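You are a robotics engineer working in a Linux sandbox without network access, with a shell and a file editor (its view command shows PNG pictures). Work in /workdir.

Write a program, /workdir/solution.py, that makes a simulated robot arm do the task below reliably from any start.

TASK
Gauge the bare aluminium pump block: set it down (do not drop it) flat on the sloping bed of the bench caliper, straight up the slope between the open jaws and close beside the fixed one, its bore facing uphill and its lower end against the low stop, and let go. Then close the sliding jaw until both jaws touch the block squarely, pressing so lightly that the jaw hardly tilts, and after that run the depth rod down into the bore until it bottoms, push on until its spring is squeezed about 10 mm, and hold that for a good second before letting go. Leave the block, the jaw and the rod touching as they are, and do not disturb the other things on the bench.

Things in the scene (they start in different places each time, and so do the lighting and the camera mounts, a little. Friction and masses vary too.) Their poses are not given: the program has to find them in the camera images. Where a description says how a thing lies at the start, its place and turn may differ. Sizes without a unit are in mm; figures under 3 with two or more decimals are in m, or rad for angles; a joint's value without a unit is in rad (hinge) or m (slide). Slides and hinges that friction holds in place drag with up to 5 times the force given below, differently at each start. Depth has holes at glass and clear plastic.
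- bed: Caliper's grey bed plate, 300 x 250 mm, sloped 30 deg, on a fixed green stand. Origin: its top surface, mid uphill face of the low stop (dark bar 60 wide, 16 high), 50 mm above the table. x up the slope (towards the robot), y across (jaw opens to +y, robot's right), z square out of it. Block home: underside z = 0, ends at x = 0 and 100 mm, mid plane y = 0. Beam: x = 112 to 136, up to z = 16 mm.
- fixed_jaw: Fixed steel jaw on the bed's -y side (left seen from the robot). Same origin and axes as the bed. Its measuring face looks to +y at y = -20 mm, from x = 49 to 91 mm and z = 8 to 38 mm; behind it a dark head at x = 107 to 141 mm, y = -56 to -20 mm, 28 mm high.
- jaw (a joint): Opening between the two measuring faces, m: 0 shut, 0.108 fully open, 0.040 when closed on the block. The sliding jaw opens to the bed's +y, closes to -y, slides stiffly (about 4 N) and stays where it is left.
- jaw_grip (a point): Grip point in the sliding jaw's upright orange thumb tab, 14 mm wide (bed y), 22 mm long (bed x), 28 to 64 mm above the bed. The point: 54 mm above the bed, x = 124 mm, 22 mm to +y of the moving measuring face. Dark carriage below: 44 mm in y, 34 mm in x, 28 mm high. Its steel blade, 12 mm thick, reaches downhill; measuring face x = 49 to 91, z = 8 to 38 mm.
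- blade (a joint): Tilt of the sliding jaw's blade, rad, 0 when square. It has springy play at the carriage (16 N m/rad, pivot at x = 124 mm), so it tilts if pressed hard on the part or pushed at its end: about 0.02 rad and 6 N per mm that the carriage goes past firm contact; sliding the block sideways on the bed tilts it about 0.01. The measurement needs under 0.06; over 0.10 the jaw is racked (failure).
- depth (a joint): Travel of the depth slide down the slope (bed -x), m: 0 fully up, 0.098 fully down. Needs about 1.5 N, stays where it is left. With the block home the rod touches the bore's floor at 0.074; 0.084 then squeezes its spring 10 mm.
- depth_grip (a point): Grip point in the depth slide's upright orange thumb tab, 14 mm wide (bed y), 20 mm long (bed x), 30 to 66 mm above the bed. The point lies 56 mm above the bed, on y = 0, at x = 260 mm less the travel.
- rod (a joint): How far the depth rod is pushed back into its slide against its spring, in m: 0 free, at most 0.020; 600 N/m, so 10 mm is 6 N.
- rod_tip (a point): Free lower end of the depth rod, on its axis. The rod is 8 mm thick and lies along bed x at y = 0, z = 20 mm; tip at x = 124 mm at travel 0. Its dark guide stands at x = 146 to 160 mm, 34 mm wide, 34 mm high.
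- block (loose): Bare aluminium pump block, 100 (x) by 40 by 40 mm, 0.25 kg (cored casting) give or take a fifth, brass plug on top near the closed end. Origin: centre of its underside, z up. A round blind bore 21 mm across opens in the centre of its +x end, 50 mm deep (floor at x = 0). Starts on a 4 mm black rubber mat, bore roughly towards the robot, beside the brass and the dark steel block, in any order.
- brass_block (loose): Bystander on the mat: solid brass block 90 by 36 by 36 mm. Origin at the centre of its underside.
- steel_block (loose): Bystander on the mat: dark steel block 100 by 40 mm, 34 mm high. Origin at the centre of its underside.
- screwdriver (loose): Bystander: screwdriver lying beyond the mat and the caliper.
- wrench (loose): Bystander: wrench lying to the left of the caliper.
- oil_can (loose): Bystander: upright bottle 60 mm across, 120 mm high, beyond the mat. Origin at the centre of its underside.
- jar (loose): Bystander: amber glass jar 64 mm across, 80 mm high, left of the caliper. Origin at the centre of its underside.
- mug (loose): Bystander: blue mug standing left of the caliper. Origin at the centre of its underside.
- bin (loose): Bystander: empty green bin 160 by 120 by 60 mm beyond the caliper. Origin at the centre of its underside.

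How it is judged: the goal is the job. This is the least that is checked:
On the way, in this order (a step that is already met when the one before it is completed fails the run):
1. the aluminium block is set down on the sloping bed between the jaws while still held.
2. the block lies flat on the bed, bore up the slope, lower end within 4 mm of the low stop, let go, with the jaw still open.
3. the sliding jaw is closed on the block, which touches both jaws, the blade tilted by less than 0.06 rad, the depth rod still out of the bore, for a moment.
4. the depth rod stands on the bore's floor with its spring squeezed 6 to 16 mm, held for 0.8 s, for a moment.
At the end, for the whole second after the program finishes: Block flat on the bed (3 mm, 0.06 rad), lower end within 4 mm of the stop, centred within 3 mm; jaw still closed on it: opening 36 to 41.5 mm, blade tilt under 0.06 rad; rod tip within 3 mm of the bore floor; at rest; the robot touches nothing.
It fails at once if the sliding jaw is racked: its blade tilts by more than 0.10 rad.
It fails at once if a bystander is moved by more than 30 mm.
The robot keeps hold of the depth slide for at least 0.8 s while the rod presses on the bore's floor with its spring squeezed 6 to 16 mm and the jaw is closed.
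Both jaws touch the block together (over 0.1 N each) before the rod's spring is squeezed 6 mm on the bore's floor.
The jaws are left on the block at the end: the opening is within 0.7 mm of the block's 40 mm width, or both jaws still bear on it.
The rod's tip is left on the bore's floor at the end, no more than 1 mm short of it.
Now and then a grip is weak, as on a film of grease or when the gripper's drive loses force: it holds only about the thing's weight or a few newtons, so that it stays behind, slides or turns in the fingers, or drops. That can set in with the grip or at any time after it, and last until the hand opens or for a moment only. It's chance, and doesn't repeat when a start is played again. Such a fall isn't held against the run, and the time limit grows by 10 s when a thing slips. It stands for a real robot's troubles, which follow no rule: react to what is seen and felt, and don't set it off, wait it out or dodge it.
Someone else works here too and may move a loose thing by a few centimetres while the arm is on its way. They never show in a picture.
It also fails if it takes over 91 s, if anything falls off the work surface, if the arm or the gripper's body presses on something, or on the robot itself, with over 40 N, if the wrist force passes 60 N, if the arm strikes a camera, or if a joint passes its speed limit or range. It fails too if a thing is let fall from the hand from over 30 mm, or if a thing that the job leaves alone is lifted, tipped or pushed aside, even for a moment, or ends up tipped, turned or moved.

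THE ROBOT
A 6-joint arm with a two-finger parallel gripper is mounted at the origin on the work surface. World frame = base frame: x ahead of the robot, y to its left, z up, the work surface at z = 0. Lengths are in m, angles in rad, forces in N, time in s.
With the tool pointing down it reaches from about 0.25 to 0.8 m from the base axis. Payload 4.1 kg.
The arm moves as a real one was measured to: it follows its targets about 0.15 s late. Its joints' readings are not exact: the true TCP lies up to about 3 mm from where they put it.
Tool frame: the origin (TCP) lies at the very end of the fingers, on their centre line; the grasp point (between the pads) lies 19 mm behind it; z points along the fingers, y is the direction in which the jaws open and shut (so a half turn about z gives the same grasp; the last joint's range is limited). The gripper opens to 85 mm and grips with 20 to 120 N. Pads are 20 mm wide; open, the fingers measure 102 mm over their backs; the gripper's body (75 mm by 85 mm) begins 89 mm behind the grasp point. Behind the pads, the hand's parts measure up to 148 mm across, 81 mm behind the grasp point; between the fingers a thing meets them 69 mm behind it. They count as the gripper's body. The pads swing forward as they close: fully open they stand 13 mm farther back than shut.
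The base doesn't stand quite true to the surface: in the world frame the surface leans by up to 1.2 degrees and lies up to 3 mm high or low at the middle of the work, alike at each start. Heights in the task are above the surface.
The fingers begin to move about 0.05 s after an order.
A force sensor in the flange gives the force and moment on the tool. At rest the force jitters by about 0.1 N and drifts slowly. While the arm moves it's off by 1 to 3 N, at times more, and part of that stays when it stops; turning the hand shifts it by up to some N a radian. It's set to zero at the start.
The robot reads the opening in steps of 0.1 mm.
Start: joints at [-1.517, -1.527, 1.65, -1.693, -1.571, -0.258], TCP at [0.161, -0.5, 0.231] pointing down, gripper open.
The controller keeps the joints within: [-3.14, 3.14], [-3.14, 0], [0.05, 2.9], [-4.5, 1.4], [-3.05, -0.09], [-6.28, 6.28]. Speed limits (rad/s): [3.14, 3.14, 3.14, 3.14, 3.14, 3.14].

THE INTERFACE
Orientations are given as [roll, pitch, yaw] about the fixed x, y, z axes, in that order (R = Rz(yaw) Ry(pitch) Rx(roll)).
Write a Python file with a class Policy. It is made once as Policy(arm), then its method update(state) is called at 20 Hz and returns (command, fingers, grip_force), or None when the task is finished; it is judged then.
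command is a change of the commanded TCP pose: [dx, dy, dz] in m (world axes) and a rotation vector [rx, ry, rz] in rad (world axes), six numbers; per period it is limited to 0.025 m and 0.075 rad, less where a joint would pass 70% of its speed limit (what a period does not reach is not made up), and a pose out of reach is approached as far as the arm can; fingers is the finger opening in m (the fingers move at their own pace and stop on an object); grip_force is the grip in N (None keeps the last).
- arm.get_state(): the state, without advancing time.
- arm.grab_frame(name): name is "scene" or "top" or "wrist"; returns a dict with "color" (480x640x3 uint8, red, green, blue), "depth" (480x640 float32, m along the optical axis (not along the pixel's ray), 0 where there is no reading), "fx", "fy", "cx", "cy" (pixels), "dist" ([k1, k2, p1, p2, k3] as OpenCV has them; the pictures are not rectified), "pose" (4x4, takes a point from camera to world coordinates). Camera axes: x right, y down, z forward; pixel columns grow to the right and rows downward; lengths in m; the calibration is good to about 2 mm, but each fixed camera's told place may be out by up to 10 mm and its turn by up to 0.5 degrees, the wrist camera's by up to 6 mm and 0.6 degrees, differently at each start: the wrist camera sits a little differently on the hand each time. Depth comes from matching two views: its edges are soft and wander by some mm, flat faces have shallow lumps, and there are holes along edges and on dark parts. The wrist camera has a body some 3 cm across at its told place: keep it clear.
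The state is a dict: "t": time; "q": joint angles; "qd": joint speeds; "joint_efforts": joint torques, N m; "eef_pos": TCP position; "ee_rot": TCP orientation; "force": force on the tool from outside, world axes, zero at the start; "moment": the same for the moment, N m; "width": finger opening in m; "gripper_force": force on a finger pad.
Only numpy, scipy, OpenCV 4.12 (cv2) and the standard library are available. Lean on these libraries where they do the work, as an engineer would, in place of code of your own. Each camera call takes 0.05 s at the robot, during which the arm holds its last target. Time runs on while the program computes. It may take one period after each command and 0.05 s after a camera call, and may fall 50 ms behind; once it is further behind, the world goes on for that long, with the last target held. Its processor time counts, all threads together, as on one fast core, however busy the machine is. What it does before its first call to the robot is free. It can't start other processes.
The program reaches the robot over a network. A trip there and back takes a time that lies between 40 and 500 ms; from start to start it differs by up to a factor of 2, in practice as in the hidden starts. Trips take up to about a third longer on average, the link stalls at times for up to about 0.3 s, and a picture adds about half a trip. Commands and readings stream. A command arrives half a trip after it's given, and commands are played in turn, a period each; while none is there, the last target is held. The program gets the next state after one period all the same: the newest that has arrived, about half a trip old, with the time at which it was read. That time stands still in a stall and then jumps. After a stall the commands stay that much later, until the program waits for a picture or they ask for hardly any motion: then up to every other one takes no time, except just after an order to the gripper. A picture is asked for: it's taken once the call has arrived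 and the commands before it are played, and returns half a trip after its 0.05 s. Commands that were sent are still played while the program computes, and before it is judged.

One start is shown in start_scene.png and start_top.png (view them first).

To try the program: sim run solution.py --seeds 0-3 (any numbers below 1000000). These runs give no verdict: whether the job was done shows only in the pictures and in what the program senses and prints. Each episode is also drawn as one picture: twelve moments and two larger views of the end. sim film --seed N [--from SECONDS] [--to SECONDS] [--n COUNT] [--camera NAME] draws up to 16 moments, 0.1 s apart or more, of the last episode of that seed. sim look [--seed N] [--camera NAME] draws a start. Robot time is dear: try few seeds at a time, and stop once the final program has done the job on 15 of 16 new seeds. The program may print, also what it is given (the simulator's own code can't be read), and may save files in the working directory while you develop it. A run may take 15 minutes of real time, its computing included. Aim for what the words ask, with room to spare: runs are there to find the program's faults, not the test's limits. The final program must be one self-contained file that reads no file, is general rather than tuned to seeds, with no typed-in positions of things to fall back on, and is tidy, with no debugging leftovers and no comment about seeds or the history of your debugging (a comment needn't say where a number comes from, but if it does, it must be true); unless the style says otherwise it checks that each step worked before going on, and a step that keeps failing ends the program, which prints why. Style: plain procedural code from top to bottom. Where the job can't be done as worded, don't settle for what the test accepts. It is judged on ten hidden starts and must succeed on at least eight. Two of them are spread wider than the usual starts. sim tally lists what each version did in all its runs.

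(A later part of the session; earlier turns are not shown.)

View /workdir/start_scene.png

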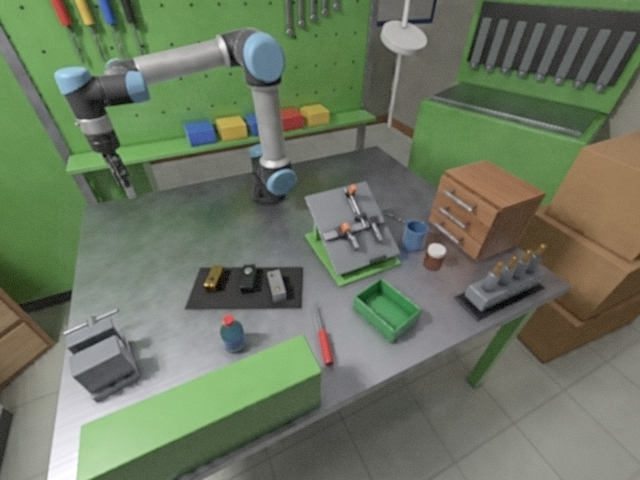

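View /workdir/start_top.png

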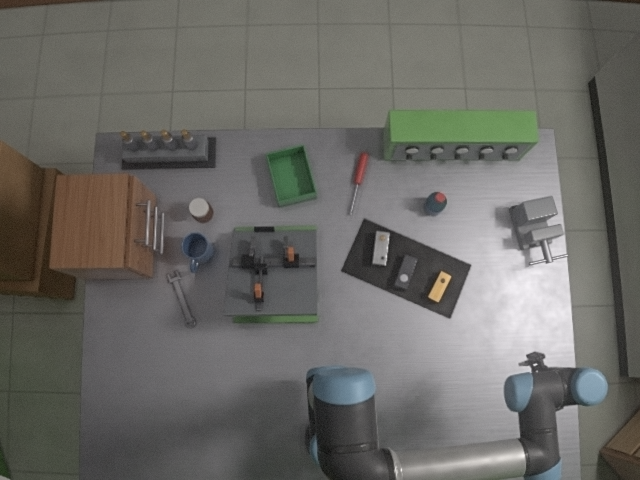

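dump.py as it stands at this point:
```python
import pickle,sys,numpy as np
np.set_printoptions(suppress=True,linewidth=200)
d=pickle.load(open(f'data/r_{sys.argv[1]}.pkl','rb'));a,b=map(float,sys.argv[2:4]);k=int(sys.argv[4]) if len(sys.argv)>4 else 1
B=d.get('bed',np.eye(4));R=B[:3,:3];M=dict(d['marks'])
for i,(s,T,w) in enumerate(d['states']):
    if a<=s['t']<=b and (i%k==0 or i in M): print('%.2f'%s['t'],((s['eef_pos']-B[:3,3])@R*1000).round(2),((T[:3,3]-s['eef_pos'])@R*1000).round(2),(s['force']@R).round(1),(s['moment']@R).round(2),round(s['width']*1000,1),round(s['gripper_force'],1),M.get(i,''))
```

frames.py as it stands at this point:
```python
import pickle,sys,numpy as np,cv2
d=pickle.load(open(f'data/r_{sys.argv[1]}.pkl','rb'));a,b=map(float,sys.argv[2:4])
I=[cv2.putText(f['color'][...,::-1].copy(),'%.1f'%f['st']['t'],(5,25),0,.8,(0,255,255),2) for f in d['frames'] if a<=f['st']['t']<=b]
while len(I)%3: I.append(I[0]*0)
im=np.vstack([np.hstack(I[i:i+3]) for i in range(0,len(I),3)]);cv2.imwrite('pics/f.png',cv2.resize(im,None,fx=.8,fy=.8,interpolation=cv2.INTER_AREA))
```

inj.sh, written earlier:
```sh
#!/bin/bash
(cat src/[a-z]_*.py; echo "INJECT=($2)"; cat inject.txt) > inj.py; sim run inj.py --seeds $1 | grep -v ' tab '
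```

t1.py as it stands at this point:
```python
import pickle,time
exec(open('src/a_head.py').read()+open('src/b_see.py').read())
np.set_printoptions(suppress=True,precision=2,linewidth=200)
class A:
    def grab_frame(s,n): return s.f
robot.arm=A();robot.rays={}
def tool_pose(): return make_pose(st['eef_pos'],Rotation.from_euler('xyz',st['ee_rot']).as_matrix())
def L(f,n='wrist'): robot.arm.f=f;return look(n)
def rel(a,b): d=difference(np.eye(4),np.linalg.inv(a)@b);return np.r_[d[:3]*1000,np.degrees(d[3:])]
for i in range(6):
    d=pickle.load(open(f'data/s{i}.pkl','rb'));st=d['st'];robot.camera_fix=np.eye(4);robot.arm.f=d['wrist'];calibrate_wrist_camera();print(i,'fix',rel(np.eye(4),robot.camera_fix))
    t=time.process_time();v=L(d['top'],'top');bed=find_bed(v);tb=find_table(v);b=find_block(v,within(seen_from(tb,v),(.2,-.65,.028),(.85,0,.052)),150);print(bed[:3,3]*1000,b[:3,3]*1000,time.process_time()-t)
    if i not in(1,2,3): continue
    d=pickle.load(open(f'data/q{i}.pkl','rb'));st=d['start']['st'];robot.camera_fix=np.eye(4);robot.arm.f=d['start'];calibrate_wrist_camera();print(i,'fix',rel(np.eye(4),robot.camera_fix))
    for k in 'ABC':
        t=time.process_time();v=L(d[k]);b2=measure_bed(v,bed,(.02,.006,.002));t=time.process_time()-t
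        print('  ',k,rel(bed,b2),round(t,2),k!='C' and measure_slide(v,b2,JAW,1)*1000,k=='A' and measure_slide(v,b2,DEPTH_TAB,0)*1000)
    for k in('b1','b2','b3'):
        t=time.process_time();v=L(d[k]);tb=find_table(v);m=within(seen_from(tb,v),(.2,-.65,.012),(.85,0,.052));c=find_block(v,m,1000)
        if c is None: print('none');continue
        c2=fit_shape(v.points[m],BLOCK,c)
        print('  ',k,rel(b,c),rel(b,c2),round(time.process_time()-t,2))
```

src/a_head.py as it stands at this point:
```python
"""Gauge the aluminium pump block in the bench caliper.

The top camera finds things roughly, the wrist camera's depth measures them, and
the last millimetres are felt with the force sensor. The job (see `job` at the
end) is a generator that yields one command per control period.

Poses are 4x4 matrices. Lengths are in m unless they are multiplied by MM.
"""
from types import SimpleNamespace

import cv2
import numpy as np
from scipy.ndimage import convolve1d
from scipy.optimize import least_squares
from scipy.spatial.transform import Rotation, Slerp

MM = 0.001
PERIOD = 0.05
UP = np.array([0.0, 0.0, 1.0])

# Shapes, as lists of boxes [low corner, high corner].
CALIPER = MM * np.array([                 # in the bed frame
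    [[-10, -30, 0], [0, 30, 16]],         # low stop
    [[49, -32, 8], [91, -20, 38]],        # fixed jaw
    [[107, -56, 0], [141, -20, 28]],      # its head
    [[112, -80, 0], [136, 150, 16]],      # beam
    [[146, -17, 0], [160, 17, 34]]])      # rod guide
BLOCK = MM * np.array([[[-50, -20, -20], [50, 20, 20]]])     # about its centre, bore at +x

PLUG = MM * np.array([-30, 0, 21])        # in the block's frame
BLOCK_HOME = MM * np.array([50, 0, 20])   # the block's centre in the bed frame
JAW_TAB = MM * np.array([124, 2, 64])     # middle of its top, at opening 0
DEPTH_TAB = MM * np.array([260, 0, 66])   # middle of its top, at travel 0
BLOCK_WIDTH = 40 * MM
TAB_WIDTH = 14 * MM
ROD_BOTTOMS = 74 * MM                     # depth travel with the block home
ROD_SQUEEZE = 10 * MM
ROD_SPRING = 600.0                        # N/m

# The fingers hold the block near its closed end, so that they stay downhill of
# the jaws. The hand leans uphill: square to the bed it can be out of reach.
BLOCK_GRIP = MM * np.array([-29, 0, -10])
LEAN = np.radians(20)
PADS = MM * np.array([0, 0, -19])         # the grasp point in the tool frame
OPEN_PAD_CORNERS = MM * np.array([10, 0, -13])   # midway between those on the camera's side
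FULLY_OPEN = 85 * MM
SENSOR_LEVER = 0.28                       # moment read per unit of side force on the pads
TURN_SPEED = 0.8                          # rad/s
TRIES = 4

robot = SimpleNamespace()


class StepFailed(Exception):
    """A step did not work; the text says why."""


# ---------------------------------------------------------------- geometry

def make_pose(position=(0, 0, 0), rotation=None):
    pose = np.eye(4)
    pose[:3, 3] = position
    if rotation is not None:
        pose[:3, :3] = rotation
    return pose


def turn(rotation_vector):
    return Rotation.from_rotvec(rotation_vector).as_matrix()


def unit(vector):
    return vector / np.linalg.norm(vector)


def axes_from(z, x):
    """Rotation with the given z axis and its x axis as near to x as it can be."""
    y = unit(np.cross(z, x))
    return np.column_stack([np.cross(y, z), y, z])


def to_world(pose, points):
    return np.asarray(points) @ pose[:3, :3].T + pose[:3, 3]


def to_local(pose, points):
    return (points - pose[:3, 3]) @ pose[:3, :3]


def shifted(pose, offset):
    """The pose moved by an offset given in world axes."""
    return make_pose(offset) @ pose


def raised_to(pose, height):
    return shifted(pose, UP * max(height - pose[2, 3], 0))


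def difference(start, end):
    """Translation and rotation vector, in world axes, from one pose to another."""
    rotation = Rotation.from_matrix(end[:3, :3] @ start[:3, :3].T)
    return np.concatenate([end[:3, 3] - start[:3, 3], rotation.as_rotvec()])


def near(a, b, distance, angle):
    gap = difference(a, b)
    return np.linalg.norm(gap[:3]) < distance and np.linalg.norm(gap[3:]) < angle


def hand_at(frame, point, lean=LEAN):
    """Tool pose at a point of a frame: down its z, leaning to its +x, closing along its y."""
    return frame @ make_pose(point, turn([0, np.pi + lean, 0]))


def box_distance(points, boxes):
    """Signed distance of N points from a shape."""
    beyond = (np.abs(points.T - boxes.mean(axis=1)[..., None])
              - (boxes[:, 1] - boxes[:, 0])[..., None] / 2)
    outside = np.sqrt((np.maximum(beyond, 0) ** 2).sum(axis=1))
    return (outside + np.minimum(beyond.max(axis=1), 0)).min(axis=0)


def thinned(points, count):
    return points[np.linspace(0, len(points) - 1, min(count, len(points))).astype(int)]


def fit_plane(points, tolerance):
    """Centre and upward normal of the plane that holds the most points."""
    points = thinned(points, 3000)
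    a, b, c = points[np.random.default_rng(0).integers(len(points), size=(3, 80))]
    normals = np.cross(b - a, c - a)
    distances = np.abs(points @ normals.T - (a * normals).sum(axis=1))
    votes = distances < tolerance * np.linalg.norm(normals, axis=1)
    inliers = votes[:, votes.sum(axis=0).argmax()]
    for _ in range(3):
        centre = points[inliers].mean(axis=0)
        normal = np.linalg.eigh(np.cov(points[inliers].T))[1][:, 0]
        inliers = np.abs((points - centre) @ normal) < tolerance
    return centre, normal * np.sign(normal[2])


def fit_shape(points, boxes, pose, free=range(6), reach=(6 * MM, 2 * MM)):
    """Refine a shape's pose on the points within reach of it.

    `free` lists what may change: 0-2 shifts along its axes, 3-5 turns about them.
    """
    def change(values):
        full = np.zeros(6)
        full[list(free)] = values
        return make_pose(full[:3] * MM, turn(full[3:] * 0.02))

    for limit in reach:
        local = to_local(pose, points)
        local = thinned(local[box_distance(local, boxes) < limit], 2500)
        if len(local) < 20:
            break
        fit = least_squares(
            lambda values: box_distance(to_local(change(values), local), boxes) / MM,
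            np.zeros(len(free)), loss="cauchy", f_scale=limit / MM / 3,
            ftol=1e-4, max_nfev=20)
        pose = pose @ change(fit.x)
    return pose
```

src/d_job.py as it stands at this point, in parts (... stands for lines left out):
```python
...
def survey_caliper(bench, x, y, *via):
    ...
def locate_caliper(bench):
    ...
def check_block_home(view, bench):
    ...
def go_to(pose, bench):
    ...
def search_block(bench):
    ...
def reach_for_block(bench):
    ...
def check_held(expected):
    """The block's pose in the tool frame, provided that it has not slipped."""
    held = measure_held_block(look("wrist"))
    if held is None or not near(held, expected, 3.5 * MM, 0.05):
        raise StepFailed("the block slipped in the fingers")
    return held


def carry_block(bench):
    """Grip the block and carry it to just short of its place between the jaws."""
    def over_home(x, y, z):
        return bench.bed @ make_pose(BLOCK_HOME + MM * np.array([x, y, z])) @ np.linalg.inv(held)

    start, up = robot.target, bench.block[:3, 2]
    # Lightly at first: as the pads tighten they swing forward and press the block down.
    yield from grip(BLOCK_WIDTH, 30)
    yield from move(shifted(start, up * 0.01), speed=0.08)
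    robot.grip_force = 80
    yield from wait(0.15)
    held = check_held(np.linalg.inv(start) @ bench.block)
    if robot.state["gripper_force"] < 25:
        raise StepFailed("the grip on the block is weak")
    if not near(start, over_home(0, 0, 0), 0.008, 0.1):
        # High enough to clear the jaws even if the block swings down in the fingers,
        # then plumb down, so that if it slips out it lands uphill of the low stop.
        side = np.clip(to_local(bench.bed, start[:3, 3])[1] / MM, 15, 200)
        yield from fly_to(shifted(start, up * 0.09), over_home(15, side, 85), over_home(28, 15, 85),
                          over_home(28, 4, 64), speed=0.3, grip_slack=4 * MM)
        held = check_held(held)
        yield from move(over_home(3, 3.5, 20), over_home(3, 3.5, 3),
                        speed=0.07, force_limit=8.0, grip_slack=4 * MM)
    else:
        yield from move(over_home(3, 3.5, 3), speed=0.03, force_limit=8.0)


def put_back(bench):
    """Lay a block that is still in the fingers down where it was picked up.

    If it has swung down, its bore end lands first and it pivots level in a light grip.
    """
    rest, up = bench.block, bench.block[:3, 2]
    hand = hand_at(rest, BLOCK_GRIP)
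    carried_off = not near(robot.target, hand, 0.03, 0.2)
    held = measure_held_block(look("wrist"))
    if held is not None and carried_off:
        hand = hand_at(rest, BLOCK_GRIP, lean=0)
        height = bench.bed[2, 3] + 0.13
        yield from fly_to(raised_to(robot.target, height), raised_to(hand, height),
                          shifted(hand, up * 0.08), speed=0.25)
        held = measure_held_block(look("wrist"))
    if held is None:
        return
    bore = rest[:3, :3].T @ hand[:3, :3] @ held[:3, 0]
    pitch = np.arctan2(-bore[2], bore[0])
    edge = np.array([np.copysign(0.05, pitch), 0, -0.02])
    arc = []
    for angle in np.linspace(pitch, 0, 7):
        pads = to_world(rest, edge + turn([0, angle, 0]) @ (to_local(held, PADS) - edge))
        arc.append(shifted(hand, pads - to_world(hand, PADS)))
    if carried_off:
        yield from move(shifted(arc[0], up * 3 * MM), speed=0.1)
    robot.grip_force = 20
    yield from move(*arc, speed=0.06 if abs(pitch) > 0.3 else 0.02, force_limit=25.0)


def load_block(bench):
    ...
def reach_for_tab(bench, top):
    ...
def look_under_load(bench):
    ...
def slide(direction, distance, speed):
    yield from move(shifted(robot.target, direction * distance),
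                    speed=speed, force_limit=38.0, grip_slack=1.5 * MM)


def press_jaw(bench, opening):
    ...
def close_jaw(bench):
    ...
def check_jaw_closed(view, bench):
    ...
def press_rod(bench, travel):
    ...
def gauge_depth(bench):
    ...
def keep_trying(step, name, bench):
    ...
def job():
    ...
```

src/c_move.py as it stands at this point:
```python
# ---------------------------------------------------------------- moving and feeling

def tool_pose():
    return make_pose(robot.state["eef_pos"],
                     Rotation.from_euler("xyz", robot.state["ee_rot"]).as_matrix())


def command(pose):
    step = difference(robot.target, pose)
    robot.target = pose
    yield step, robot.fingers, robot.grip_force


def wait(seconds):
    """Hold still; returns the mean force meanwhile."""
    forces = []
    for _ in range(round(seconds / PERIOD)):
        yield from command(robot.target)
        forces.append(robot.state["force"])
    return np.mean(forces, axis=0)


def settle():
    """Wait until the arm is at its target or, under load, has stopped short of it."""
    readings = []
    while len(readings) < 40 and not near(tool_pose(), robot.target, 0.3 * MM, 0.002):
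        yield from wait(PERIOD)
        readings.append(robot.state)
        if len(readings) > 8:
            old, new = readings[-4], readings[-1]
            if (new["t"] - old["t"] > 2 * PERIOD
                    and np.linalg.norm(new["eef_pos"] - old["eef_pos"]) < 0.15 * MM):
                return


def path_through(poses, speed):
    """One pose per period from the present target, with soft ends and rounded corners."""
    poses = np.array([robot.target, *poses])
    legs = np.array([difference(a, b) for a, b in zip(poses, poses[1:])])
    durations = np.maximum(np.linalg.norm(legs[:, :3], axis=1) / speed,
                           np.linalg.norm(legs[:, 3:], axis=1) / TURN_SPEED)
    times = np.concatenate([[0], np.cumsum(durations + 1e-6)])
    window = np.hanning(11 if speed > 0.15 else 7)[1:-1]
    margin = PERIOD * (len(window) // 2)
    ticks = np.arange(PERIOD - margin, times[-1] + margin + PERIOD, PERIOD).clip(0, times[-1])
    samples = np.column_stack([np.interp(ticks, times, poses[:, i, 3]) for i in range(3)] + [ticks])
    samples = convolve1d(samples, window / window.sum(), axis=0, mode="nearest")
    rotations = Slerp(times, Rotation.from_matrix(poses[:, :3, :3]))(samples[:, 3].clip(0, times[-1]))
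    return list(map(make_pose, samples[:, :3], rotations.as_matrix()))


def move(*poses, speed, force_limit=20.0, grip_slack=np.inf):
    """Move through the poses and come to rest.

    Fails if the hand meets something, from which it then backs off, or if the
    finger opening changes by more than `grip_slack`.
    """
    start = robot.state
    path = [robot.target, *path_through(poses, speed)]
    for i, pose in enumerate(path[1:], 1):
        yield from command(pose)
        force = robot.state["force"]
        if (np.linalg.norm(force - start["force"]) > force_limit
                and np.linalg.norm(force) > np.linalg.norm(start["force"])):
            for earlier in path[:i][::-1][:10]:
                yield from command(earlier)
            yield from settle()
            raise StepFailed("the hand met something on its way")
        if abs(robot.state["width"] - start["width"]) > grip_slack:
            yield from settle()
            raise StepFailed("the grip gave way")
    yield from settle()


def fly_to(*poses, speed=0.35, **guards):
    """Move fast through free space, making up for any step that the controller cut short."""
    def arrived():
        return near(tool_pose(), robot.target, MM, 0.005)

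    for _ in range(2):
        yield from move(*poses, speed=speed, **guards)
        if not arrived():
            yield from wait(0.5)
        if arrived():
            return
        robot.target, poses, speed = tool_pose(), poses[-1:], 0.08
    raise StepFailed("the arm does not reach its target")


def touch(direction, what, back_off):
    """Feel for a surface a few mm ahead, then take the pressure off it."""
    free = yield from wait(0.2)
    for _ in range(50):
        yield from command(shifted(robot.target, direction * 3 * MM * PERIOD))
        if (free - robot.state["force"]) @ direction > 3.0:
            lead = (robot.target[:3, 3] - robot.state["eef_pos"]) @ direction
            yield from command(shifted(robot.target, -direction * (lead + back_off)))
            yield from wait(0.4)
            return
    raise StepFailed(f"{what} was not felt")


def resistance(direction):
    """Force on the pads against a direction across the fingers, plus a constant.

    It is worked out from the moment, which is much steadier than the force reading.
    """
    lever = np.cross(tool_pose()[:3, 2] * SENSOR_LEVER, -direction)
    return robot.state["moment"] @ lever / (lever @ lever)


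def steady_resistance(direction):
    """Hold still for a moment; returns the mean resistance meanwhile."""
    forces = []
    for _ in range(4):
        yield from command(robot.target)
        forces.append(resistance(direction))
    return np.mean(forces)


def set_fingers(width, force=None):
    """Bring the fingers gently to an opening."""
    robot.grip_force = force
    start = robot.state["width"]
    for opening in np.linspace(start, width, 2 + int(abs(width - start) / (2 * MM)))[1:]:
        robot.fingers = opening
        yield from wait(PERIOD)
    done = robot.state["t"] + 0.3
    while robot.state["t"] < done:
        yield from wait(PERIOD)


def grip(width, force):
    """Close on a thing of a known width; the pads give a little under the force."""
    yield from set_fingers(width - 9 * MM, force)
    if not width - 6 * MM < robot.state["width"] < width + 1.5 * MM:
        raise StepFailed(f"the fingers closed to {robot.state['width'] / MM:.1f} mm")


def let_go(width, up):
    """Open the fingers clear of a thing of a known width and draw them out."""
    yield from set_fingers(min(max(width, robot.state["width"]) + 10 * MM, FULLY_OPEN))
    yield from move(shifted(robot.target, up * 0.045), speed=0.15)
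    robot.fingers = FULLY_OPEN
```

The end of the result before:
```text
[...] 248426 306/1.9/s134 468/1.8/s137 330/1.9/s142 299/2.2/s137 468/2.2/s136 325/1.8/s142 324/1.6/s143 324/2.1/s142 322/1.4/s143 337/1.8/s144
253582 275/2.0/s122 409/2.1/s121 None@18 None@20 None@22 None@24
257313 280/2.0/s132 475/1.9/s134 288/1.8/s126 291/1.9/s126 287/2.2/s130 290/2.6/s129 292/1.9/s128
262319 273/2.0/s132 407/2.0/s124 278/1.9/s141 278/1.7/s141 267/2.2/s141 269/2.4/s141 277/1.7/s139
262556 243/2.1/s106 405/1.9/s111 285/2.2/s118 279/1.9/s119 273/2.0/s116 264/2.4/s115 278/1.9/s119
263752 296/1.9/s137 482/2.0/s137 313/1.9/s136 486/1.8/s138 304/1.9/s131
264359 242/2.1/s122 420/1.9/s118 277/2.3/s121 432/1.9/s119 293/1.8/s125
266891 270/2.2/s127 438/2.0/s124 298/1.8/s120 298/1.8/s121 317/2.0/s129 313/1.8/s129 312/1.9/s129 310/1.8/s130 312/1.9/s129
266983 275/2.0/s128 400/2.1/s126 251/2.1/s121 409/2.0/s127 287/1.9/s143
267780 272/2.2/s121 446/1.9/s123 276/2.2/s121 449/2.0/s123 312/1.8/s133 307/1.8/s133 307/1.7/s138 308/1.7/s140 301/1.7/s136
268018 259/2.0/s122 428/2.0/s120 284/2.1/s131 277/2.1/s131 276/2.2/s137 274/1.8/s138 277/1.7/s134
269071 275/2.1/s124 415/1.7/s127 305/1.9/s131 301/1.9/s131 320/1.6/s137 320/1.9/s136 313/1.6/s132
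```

```bash
cd /workdir; python3 - <<'E'
def edit(f,*pairs):
    s=open(f).read()
    for a,b in pairs:
        assert a in s,a
        s=s.replace(a,b)
    open(f,'w').write(s)
def between(f,a,b):
    s=open(f).read();return s[s.index(a):s.index(b)]
edit('src/a_head.py',('[-30, 0, 21])        #','[-32, 0, 21])        #'))
f='src/d_job.py'
edit(f,(between(f,'''    held = measure_held_block(look("wrist"))
    if held is not None and''','    bore = rest'),'''    if carried_off and block_in_fingers():
        hand = hand_at(rest, BLOCK_GRIP, lean=0)
        height = bench.bed[2, 3] + 0.13
        yield from fly_to(raised_to(robot.target, height), raised_to(hand, height),
                          shifted(hand, up * 0.08), speed=0.25)
    if not block_in_fingers():
        return
    held = measure_held_block(look("wrist"))
    if held is None:                          # not recognised: allow for it hanging straight down
        held = make_pose(PADS + [0, 0, 0.025], turn([0, -np.pi / 2, 0]) @ turn([np.pi, 0, 0]))
'''),('def put_back','''def block_in_fingers():
    return robot.state["width"] > BLOCK_WIDTH - 6 * MM


def put_back'''))
E
cat > inject.txt <<'E'
Dev = Policy
class Policy(Dev):
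    t0 = {}; over = set()
    def update(s, st):
        out = Dev.update(s, st)
        if out is None: return None
        for trig, delay, dur, w in INJECT:
            if trig not in s.t0 and out[2] == trig: s.t0[trig] = st['t']
            if trig in s.t0 and trig not in s.over and st['t'] >= s.t0[trig] + delay:
                if st['t'] > s.t0[trig] + delay + dur or (out[1] > w and st['t'] > s.t0[trig] + 1): s.over.add(trig); mark('inject over')
                else: out = (out[0], max(out[1], w), out[2])
        return out
if INJECT[0][0] in (30, 80):
    _kt = keep_trying
    def keep_trying(step, name, bench):
        if step is close_jaw: raise StepFailed('dev: end after loading')
        return (yield from _kt(step, name, bench))
    TRIES = 2
E
./inj.sh 17 "(80,1.3,0.6,0.03982),"; ./inj.sh 22 "(50,4.3,0.4,0.017),(60,1.5,99,0.01398)";  ./inj.sh 18 "(80,2.9,99,0.0402),"
```

```text
seed 17: ran (37.28 s, 0.12 s of it while the program computed)
  peaks (forces smoothed over 0.04 s; joint_speed as a share of its limit): {'wrist_N': 9.34, 'joint_speed': 0.34}
  printed:
    8.2 room 0.04 [ 472.2 -377.    21.6]
    12.6 held [ 0.3  0.  -9.9  0.   0.2 -0. ]
    12.6 held [ 0.4 -0.  -9.9 -0.1 -0.1 -0. ]
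    13.7 inject over
    14.9 s, loading the block: the block slipped in the fingers.
    17.1 room 0.04 [ 472.5 -377.3   21.6]
    21.8 held [-0.1  0.  -0.9  0.1  0.2 -0. ]
    25.0 held [-0.  -0.  -0.9 -0.   0.1  0. ]
    35.7 home [ 0.1  0.4  0.   0.1 -0.  -1.3]
    Stopped: dev: end after loading.
    data/r_267780.pkl
seed 17 drawn, picture: /workdir/pics/film_33_17.png
1 run
seed 22: ran (67.85 s, 0.12 s of it while the program computed)
  peaks (forces smoothed over 0.04 s; joint_speed as a share of its limit): {'wrist_N': 16.47, 'joint_speed': 0.3}
  printed:
    7.5 room 0.04 [ 555.8 -321.3   22.7]
    11.9 held [ 0.4 -0.1 -1.1 -0.4 -0.1 -0. ]
    14.8 held [ 0.4  0.  -1.2  0.1  0.1 -0. ]
    25.8 home [ 0.9  0.  -0.1  0.1  0.   0.7]
    33.3 inject over
    34.8 s, closing the jaw: the grip on the jaw gave way.
    The jaw bears on the block with 5.4 N.
    52.5 inject over
    54.0 s, gauging the depth: the grip gave way.
    The rod's spring was held squeezed 9.5 mm by sight and 9.5 mm by feel.
    66.2 home [ 0.5  0.6 -0.1  0.1 -0.  -1.4]
    Done: the block is home, the jaw at 39.0 mm, the rod on the bore's floor.
    data/r_234000.pkl
seed 22 drawn, picture: /workdir/pics/film_34_22.png
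1 run
seed 18: ran (25.91 s, 0.06 s of it while the program computed)
  peaks (forces smoothed over 0.04 s; joint_speed as a share of its limit): {'wrist_N': 8.23, 'joint_speed': 0.48}
  printed:
    7.0 room 0.04 [ 480.5 -223.5   23.6]
    11.4 held [-0.3  0.  -0.7  0.1  0.1 -0. ]
    14.0 held [-0.3  0.  -1.   0.1  0.2 -0. ]
    18.4 inject over
    20.0 s, loading the block: the fixed jaw was not felt.
    24.4 s, loading the block: the block is nowhere to be seen lying plug up.
    Stopped: loading the block failed 2 times.
    data/r_253582.pkl
seed 18 drawn, picture: /workdir/pics/film_35_18.png
1 run
```

```bash
cd /workdir; python3 dump.py 267780 11.3 12.7 3 | cut -c1-140; python3 dump.py 253582 13.9 15 2 | cut -c1-140; python3 frames.py 253582 13 28; sim film --seed 18 --from 14.1 --to 15.2 --n 12 --camera wrist
```

View /workdir/pics/f.png

```text
11.38 [ 130.72  527.97 -122.53] [ 0.01 -0.   -0.22] [5.3 0.5 2.6] [-0.49 -0.58  0.46] 39.2 21.4 
11.53 [ 130.75  528.   -122.49] [-0.03 -0.03 -0.26] [ 4.4 -0.1  1.7] [-0.52 -0.65  0.47] 38.8 30.3 
11.68 [ 130.7   527.94 -122.61] [ 0.02  0.02 -0.14] [ 1.1  1.6 -0.1] [-0.24 -0.38  0.16] 39.7 8.7 
11.82 [ 130.69  527.95 -122.64] [2.1  0.02 3.51] [ 0.8  1.2 -0.2] [-0.25 -0.38  0.17] 39.7 6.8 
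11.98 [ 130.85  527.89 -122.58] [4.75 0.09 8.37] [ 0.2  1.9 -1.1] [-0.2  -0.56  0.11] 39.7 6.6 
12.13 [ 132.9   527.92 -119.13] [2.78 0.06 5.07] [-0.3  1.6 -1.6] [-0.19 -0.56  0.07] 39.7 5.9 
12.28 [ 135.02  528.   -115.17] [ 0.66 -0.02  1.1 ] [-0.1  1.1 -1.5] [-0.2  -0.54  0.11] 39.7 5.3 
12.43 [ 135.59  527.99 -114.23] [ 0.09 -0.01  0.17] [ 0.4  1.5 -1.8] [-0.16 -0.55  0.04] 39.7 6.7 
12.57 [ 135.69  528.   -114.12] [-0.03 -0.02  0.07] [ 0.2  1.6 -1.4] [-0.12 -0.52  0.01] 39.7 6.8 held
13.92 [49.28  4.79 75.17] [ 0.04 -0.83 -0.55] [-1.7  2.4 -1.4] [-0.01  0.44  0.05] 36.3 88.8 
14.01 [49.28  4.2  74.57] [-0.1  -0.24 -0.2 ] [-1.6  2.9 -1.5] [0.01 0.44 0.03] 36.3 88.8 held
14.31 [49.27  3.97 74.38] [-1.83 -0.05 -3.05] [-1.7  2.9 -1.3] [0.02 0.45 0.04] 36.3 88.8 
14.41 [49.18  3.96 74.23] [-5.06 -0.11 -8.72] [-1.1  3.2 -0.9] [0.03 0.44 0.04] 38.8 31.9 
14.51 [48.28  3.93 72.96] [ -7.64  -0.14 -13.53] [0.3 2.8 1.2] [0.01 0.28 0.04] 40.2 0.0 
14.59 [46.47  3.9  69.8 ] [ -9.3   -0.18 -16.46] [0.4 2.8 1.1] [0.02 0.27 0.04] 40.2 0.0 
14.71 [43.08  3.84 63.83] [ -9.38  -0.18 -16.57] [0.4 2.9 0.6] [0.01 0.27 0.03] 40.2 0.0 
14.82 [39.48  3.77 57.48] [ -9.24  -0.19 -16.3 ] [0.2 2.6 0.6] [0.02 0.28 0.04] 40.2 0.0 
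14.92 [36.06  3.69 51.47] [ -9.21  -0.17 -16.39] [-0.6  2.9  0.7] [0.01 0.28 0.04] 40.2 0.0 
15.00 [33.17  3.63 46.41] [ -8.46  -0.15 -17.76] [0.3 2.6 0.6] [0.02 0.27 0.06] 40.2 0.0 
picture: /workdir/pics/part_1_18.png
```

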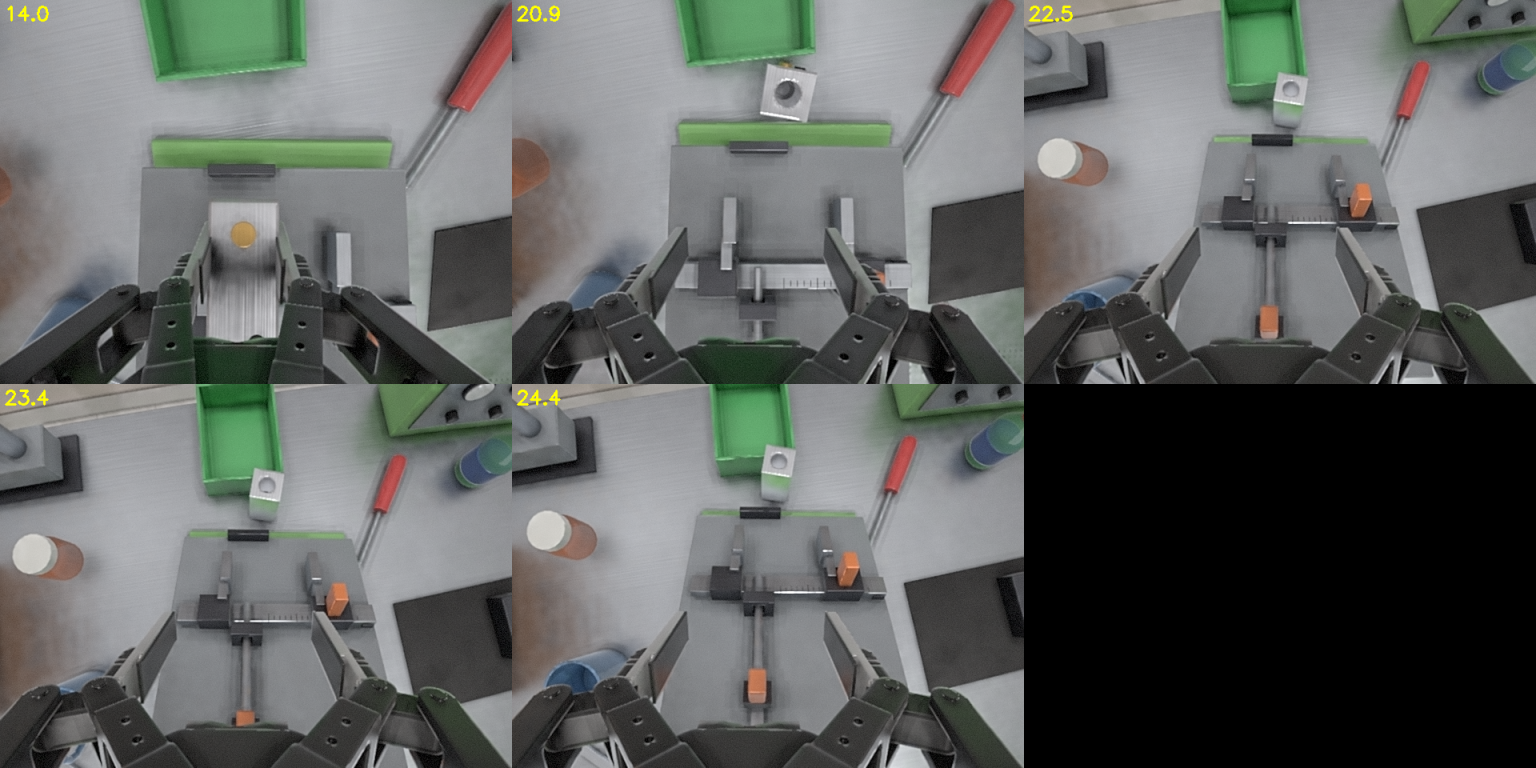

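```bash
cd /workdir; sed -i 's/over_home(28, 15, 85)/over_home(40, 15, 85)/; s/over_home(28, 4, 64)/over_home(33, 4, 64)/; s/over_home(3, 3.5, 20)/over_home(4.5, 3.5, 20)/' src/d_job.py; ./inj.sh 18 "(80,2.9,99,0.0402),"; ./inj.sh 17 "(80,1.3,0.6,0.03982),"
```

```text
seed 18: stopped at 15.04 s: the force at the wrist passed 60 N (15.04 s)
  peaks (forces smoothed over 0.04 s; joint_speed as a share of its limit): {'wrist_N': 60.87, 'joint_speed': 0.48}
  printed:
    6.9 room 0.04 [ 480.7 -223.5   23.6]
    11.2 held [-0.1 -0.  -0.7 -0.2  0.3  0. ]
    13.9 held [ 0.2 -0.  -0.8 -0.2  0.2  0. ]
seed 18 drawn, picture: /workdir/pics/film_36_18.png
1 run
seed 17: stopped at 15.85 s: the force at the wrist passed 60 N (15.85 s)
  peaks (forces smoothed over 0.04 s; joint_speed as a share of its limit): {'wrist_N': 60.05, 'joint_speed': 0.34}
  printed:
    8.2 room 0.04 [ 472.4 -376.9   21.6]
    12.8 held [ 0.5 -0.  -0.8 -0.1  0.   0. ]
    14.6 inject over
    data/r_267780.pkl
seed 17 drawn, picture: /workdir/pics/film_37_17.png
1 run
```

```bash
cd /workdir; python3 dump.py 267780 13.8 16 1 | cut -c1-140; sim film --seed 18 --from 14.1 --to 15.04 --n 9 --camera wrist;  sim film --seed 17 --from 13.9 --to 15.85 --n 12 --camera wrist; ls pics/part*
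```

```text
13.84 [159.92 494.14 -32.96] [-30.84 -76.95  35.91] [ 0.6  2.1 -4.8] [-0.08 -0.67  0.  ] 36.4 88.9 
13.89 [155.8  482.81 -26.73] [-32.24 -78.44  35.15] [ 0.   1.7 -4.7] [-0.1  -0.6   0.05] 36.4 88.9 
13.93 [151.85 472.81 -21.81] [-33.82 -81.27  35.71] [-0.6  2.1 -3.7] [-0.12 -0.56  0.05] 36.4 88.9 
13.99 [145.84 458.34 -15.24] [-33.33 -79.62  34.62] [-1.1  1.2 -4.3] [-0.14 -0.48  0.06] 36.4 88.9 
14.03 [141.42 447.83 -10.53] [-34.43 -81.93  35.39] [ 0.1  2.3 -4.5] [-0.12 -0.43  0.08] 36.4 88.9 
14.07 [136.92 437.24  -5.9 ] [-35.46 -84.17  36.24] [-0.1  2.4 -4.2] [-0.14 -0.4   0.08] 36.4 88.9 
14.11 [133.29 428.76  -2.21] [-37.36 -88.51  38.02] [-0.4  2.4 -3.6] [-0.14 -0.36  0.07] 36.4 88.9 
14.17 [126.89 413.86   4.25] [-36.48 -86.44  37.05] [-0.1  1.4 -3.8] [-0.12 -0.32  0.07] 39.7 6.5 
14.23 [119.56 396.82  11.6 ] [-34.67 -82.22  35.18] [ 0.5  1.5 -3.9] [-0.13 -0.25  0.05] 39.8 3.8 
14.29 [113.12 381.9   18.  ] [-33.76 -80.12  34.25] [ 0.4  0.  -3.5] [-0.11 -0.21  0.05] 39.8 3.7 
14.34 [107.6  369.1   23.53] [-33.76 -80.15  34.21] [-0.1  2.  -3.3] [-0.11 -0.17  0.05] 39.8 3.7 
14.39 [102.07 356.31  29.04] [-33.76 -80.17  34.17] [ 0.9  1.8 -3.4] [-0.11 -0.12  0.04] 39.8 3.6 
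14.44 [ 96.55 343.5   34.54] [-33.77 -80.2   34.15] [-0.2  1.8 -3.4] [-0.1  -0.06  0.02] 39.8 3.5 
14.48 [ 91.94 332.83  39.13] [-34.67 -82.35  35.04] [-0.2  2.1 -2.9] [-0.1   0.    0.02] 39.8 3.5 
14.52 [ 88.23 324.29  42.81] [-36.31 -86.68  36.71] [-1.4  2.7 -3.5] [-0.09  0.06  0.01] 39.8 3.5 
14.58 [ 80.84 307.21  50.2 ] [-33.72 -82.63  34.27] [-0.2  1.8 -3.7] [-0.1   0.18  0.02] 39.8 3.5 
14.64 [ 74.39 292.28  56.66] [-31.05 -80.99  32.02] [-1.   2.2 -2.3] [-0.11  0.17  0.02] 39.8 3.6 inject over
14.68 [ 69.76 281.61  61.26] [-28.84 -83.98  30.64] [ 1.1  1.7 -3.3] [-0.08  0.16 -0.  ] 39.8 3.6 
14.74 [ 63.31 266.65  67.71] [-23.3  -83.1   26.32] [-0.5  1.9 -3.6] [-0.09  0.25  0.01] 39.8 3.6 
14.79 [ 57.86 253.81  73.17] [-17.43 -84.7   22.01] [ 0.2  2.4 -4.6] [-0.08  0.35 -0.01] 37.1 63.7 
14.79 [ 57.86 253.81  73.17] [-16.05 -99.39  22.47] [ 0.2  2.4 -4.6] [-0.08  0.35 -0.01] 37.1 63.7 
14.79 [ 57.86 253.81  73.17] [ -14.18 -114.22   22.57] [ 0.2  2.4 -4.6] [-0.08  0.35 -0.01] 37.1 63.7 
14.93 [ 45.09 216.61  86.47] [  0.61 -91.88   9.26] [-0.3  2.3 -3.8] [-0.04  0.67 -0.04] 36.4 83.4 
14.98 [ 42.41 203.67  89.55] [  5.29 -93.8    6.19] [-0.5  0.4 -2.1] [-0.5   0.71  0.14] 36.4 83.4 
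15.03 [ 41.16 195.4   91.21] [   8.55 -100.4     4.53] [-0.6  1.2 -2.8] [-0.35  0.65  0.09] 36.4 83.4 
15.07 [ 40.51 187.15  92.58] [  11.21 -107.01    3.16] [-1.1  4.5 -1.5] [ 0.15  0.6  -0.1 ] 36.4 83.4 
15.13 [ 40.53 175.08  93.71] [  13.12 -109.71    1.87] [-0.6  3.3 -2.2] [ 0.11  0.6  -0.07] 36.4 83.4 
15.19 [ 41.45 160.43  94.54] [  13.82 -109.42    0.26] [ 0.4  2.2 -3.2] [ 0.03  0.57 -0.06] 36.4 83.4 
15.24 [ 42.81 146.65  95.  ] [  13.49 -109.     -2.13] [ 0.8  1.7 -1.9] [-0.01  0.55 -0.05] 36.4 83.4 
15.28 [ 43.89 137.14  95.18] [  12.72 -111.06   -5.43] [ 0.3  2.2 -3.1] [-0.04  0.55 -0.04] 36.4 83.4 
15.33 [ 46.   120.16  95.42] [  10.26 -103.21   -9.6 ] [-0.2  2.4 -2.7] [-0.07  0.51 -0.01] 36.4 83.4 
15.38 [ 47.57 107.91  95.5 ] [  7.91 -97.36 -13.72] [ 0.1  1.5 -2.9] [-0.07  0.52 -0.02] 36.4 83.4 
15.44 [49.94 89.52 95.74] [  4.68 -82.81 -17.37] [-1.7 11.7 -0.8] [ 3.2   1.36 -0.96] 36.4 83.5 
15.47 [51.13 79.9  95.7 ] [  2.83 -75.06 -19.61] [-1.7 10.7 -0.1] [ 3.14  1.34 -0.94] 36.4 83.5 
15.53 [53.   63.28 95.05] [  0.61 -59.12 -20.04] [-1.6 10.9 -0.7] [ 3.02  1.29 -0.88] 36.4 83.6 
15.58 [54.25 49.79 93.62] [ -0.73 -45.77 -18.87] [-0.7  9.3  0.1] [ 2.89  1.08 -0.78] 36.4 83.6 
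15.63 [55.02 37.65 91.15] [ -1.5  -33.63 -16.41] [-0.3  9.3 -0.6] [ 2.76  0.89 -0.7 ] 36.4 83.6 
15.69 [55.12 26.91 87.6 ] [ -1.6  -22.89 -12.86] [-1.4 31.3  6. ] [ 9.98  1.83 -2.22] 36.4 84.5 
15.74 [54.58 22.27 84.66] [ -0.97 -18.11  -9.65] [-1.  47.9  7.1] [15.7   1.61 -3.39] 36.4 85.3 
picture: /workdir/pics/part_2_18.png
picture: /workdir/pics/part_3_17.png
pics/part_0_17.png
pics/part_1_18.png
pics/part_2_18.png
pics/part_3_17.png
```

View /workdir/pics/part_2_18.png

View /workdir/pics/part_3_17.png

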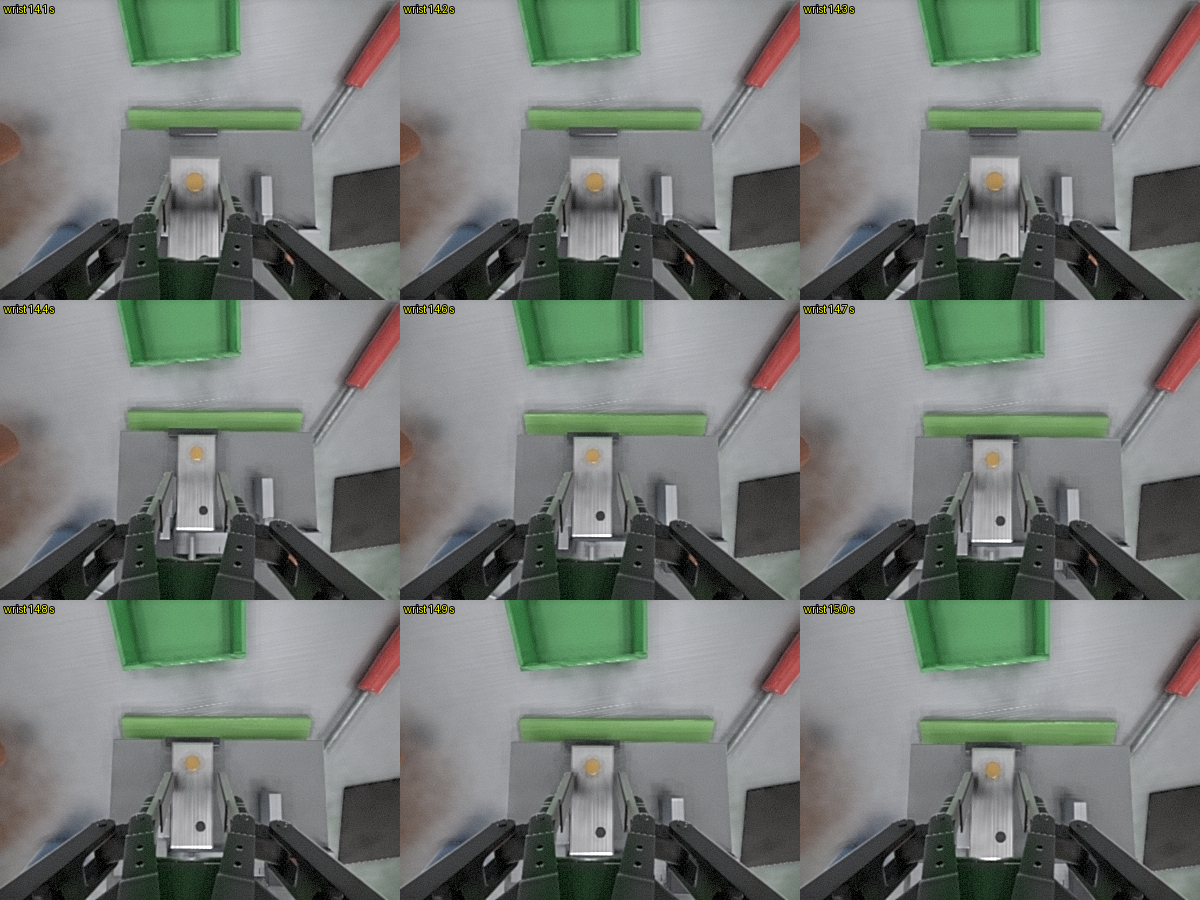

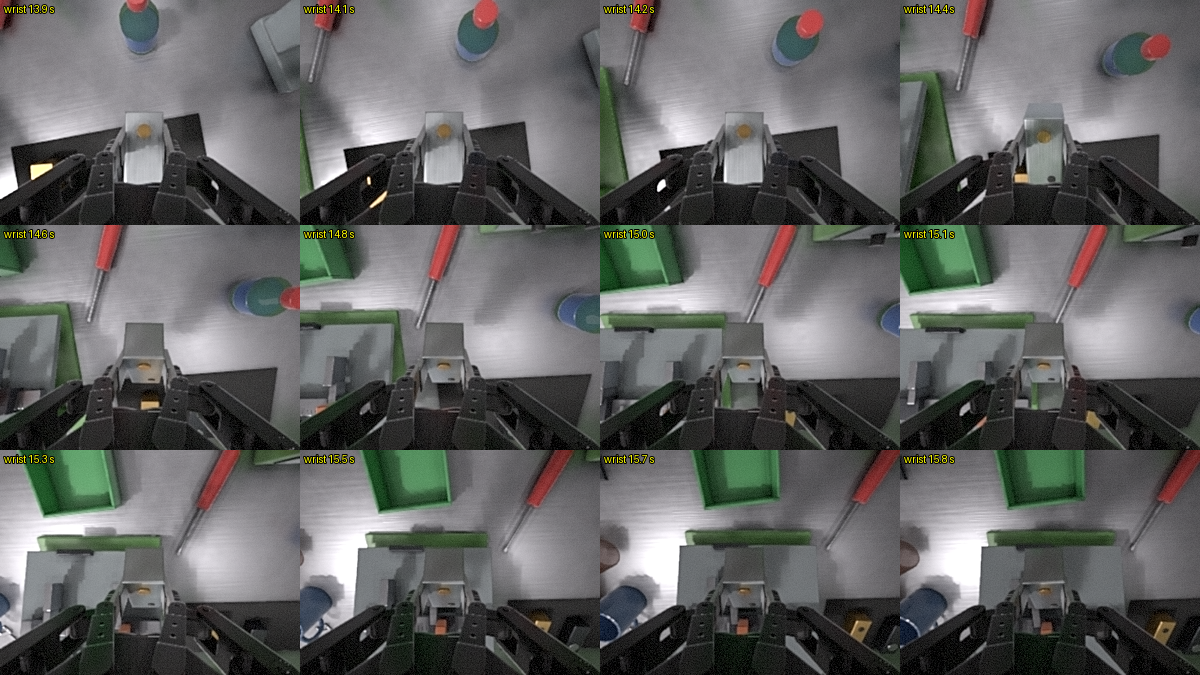

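```bash
cd /workdir; cat > ed.py <<'E'
def edit(f,*pairs):
    s=open(f).read()
    for a,b in pairs:
        assert a in s,a
        s=s.replace(a,b)
    open(f,'w').write(s)
def between(f,a,b):
    s=open(f).read();i=s.index(a);return s[i:s.index(b,i)]
E
python3 - <<'E'
from ed import *
f='src/c_move.py'
edit(f,(between(f,'    Fails if the hand meets','def fly_to'),'''    Backs off and fails if the hand meets something, or if the finger opening
    changes by more than `grip_slack`.
    """
    start = robot.state
    path = [robot.target, *path_through(poses, speed)]
    for i, pose in enumerate(path[1:], 1):
        yield from command(pose)
        force = robot.state["force"]
        blocked = (np.linalg.norm(force - start["force"]) > force_limit
                   and np.linalg.norm(force) > np.linalg.norm(start["force"]))
        if blocked or abs(robot.state["width"] - start["width"]) > grip_slack:
            # The arm lags its target, so take back the last half second of the path quickly.
            for earlier in reversed(path[max(i - 10, 0):i:max(int(0.3 / speed), 1)]):
                yield from command(earlier)
            yield from wait(0.3)
            yield from settle()
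            raise StepFailed("the hand met something" if blocked else "the grip gave way")
    yield from settle()


'''))
f='src/d_job.py'
edit(f,(between(f,'    if not near(start, over_home','def block_in_fingers'),'''    if near(start, over_home(0, 0, 0), 0.008, 0.1):
        yield from move(over_home(3, 3.5, 3), speed=0.03, force_limit=8.0)
        return
    hover = over_home(36, 4, 70)
    yield from fly_to(shifted(start, up * 0.1), lane(bench, start), lane(bench, hover), hover,
                      speed=0.3, grip_slack=GRIP_SLACK)
    held = check_held(held)
    # About plumb down, so that a block that slips out lands uphill of the low stop.
    yield from move(over_home(4.5, 3.5, 20), over_home(3, 3.5, 3),
                    speed=0.07, force_limit=8.0, grip_slack=GRIP_SLACK)


'''),
('def carry_block','''def lane(bench, pose):
    """The hand's pose, abreast of a given one, on the lane that leads in across the bed.

    The lane is high enough to clear the jaws even if the block swings down in the fingers.
    """
    y = min(to_local(bench.bed, pose[:3, 3])[1], LANE_ENTRY)
    return hand_at(bench.bed, BLOCK_HOME + BLOCK_GRIP + [0, y, 0.095])


def carry_block'''),
(between(f,'        height = bench.bed[2, 3] + 0.13','    if not block_in_fingers'),'''        over_bed = to_local(bench.bed, robot.target[:3, 3])[1] < LANE_ENTRY
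        way_out = [lane(bench, robot.target), lane(bench, hand)] if over_bed else []
        yield from fly_to(*way_out, shifted(hand, up * 0.12), shifted(hand, up * 0.08), speed=0.3)
'''),('grip_slack=1.5 * MM','grip_slack=GRIP_SLACK'))
edit('src/a_head.py',('SENSOR_LEVER','''GRIP_SLACK = 1.5 * MM                     # change of the opening that shows a failing grip
LANE_ENTRY = 200 * MM                     # bed y at which a carried block is clear of the bed
SENSOR_LEVER'''))
E
./inj.sh 18 "(80,3.2,0.25,0.0402),"; ./inj.sh 17 "(80,2.2,0.6,0.03982),"
```

```text
seed 18: ran (39.69 s, 0.12 s of it while the program computed)
  peaks (forces smoothed over 0.04 s; joint_speed as a share of its limit): {'wrist_N': 8.09, 'joint_speed': 0.51}
  printed:
    6.9 room 0.04 [ 480.7 -223.5   23.6]
    11.2 held [-0.1 -0.  -0.7 -0.2  0.3  0. ]
    14.0 held [ 0.5  0.  -1.   0.1 -0.1  0. ]
    14.5 inject over
    16.7 s, loading the block: the grip gave way.
    24.3 room 0.04 [646.2  94.9  96.7]
    28.7 held [ 0.3 -0.1 -0.8 -0.5 -0.1 -0. ]
    38.1 home [-0.   0.   0.1  0.2 -0.1 -0.4]
    Stopped: dev: end after loading.
    data/r_253582.pkl
seed 18 drawn, picture: /workdir/pics/film_38_18.png
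1 run
seed 17: ran (44.83 s, 0.12 s of it while the program computed)
  peaks (forces smoothed over 0.04 s; joint_speed as a share of its limit): {'wrist_N': 23.21, 'joint_speed': 0.37}
  printed:
    8.2 room 0.04 [ 472.4 -376.9   21.6]
    12.8 held [ 0.5 -0.  -0.8 -0.1  0.   0. ]
    15.4 inject over
    18.7 held [-36.    0.2 -18.9   0.3  81.6   0.4]
    21.9 s, loading the block: the hand met something.
    24.2 room 0.04 [ 459.2 -373.6   21.5]
    28.8 held [ 0.   0.  -0.8  0.2  0.  -0. ]
    32.4 held [ 0.   0.  -1.   0.1  0.4 -0. ]
    43.1 home [ 0.3  0.6 -0.   0.1 -0.1 -1. ]
    Stopped: dev: end after loading.
    data/r_267780.pkl
seed 17 drawn, picture: /workdir/pics/film_39_17.png
1 run
```

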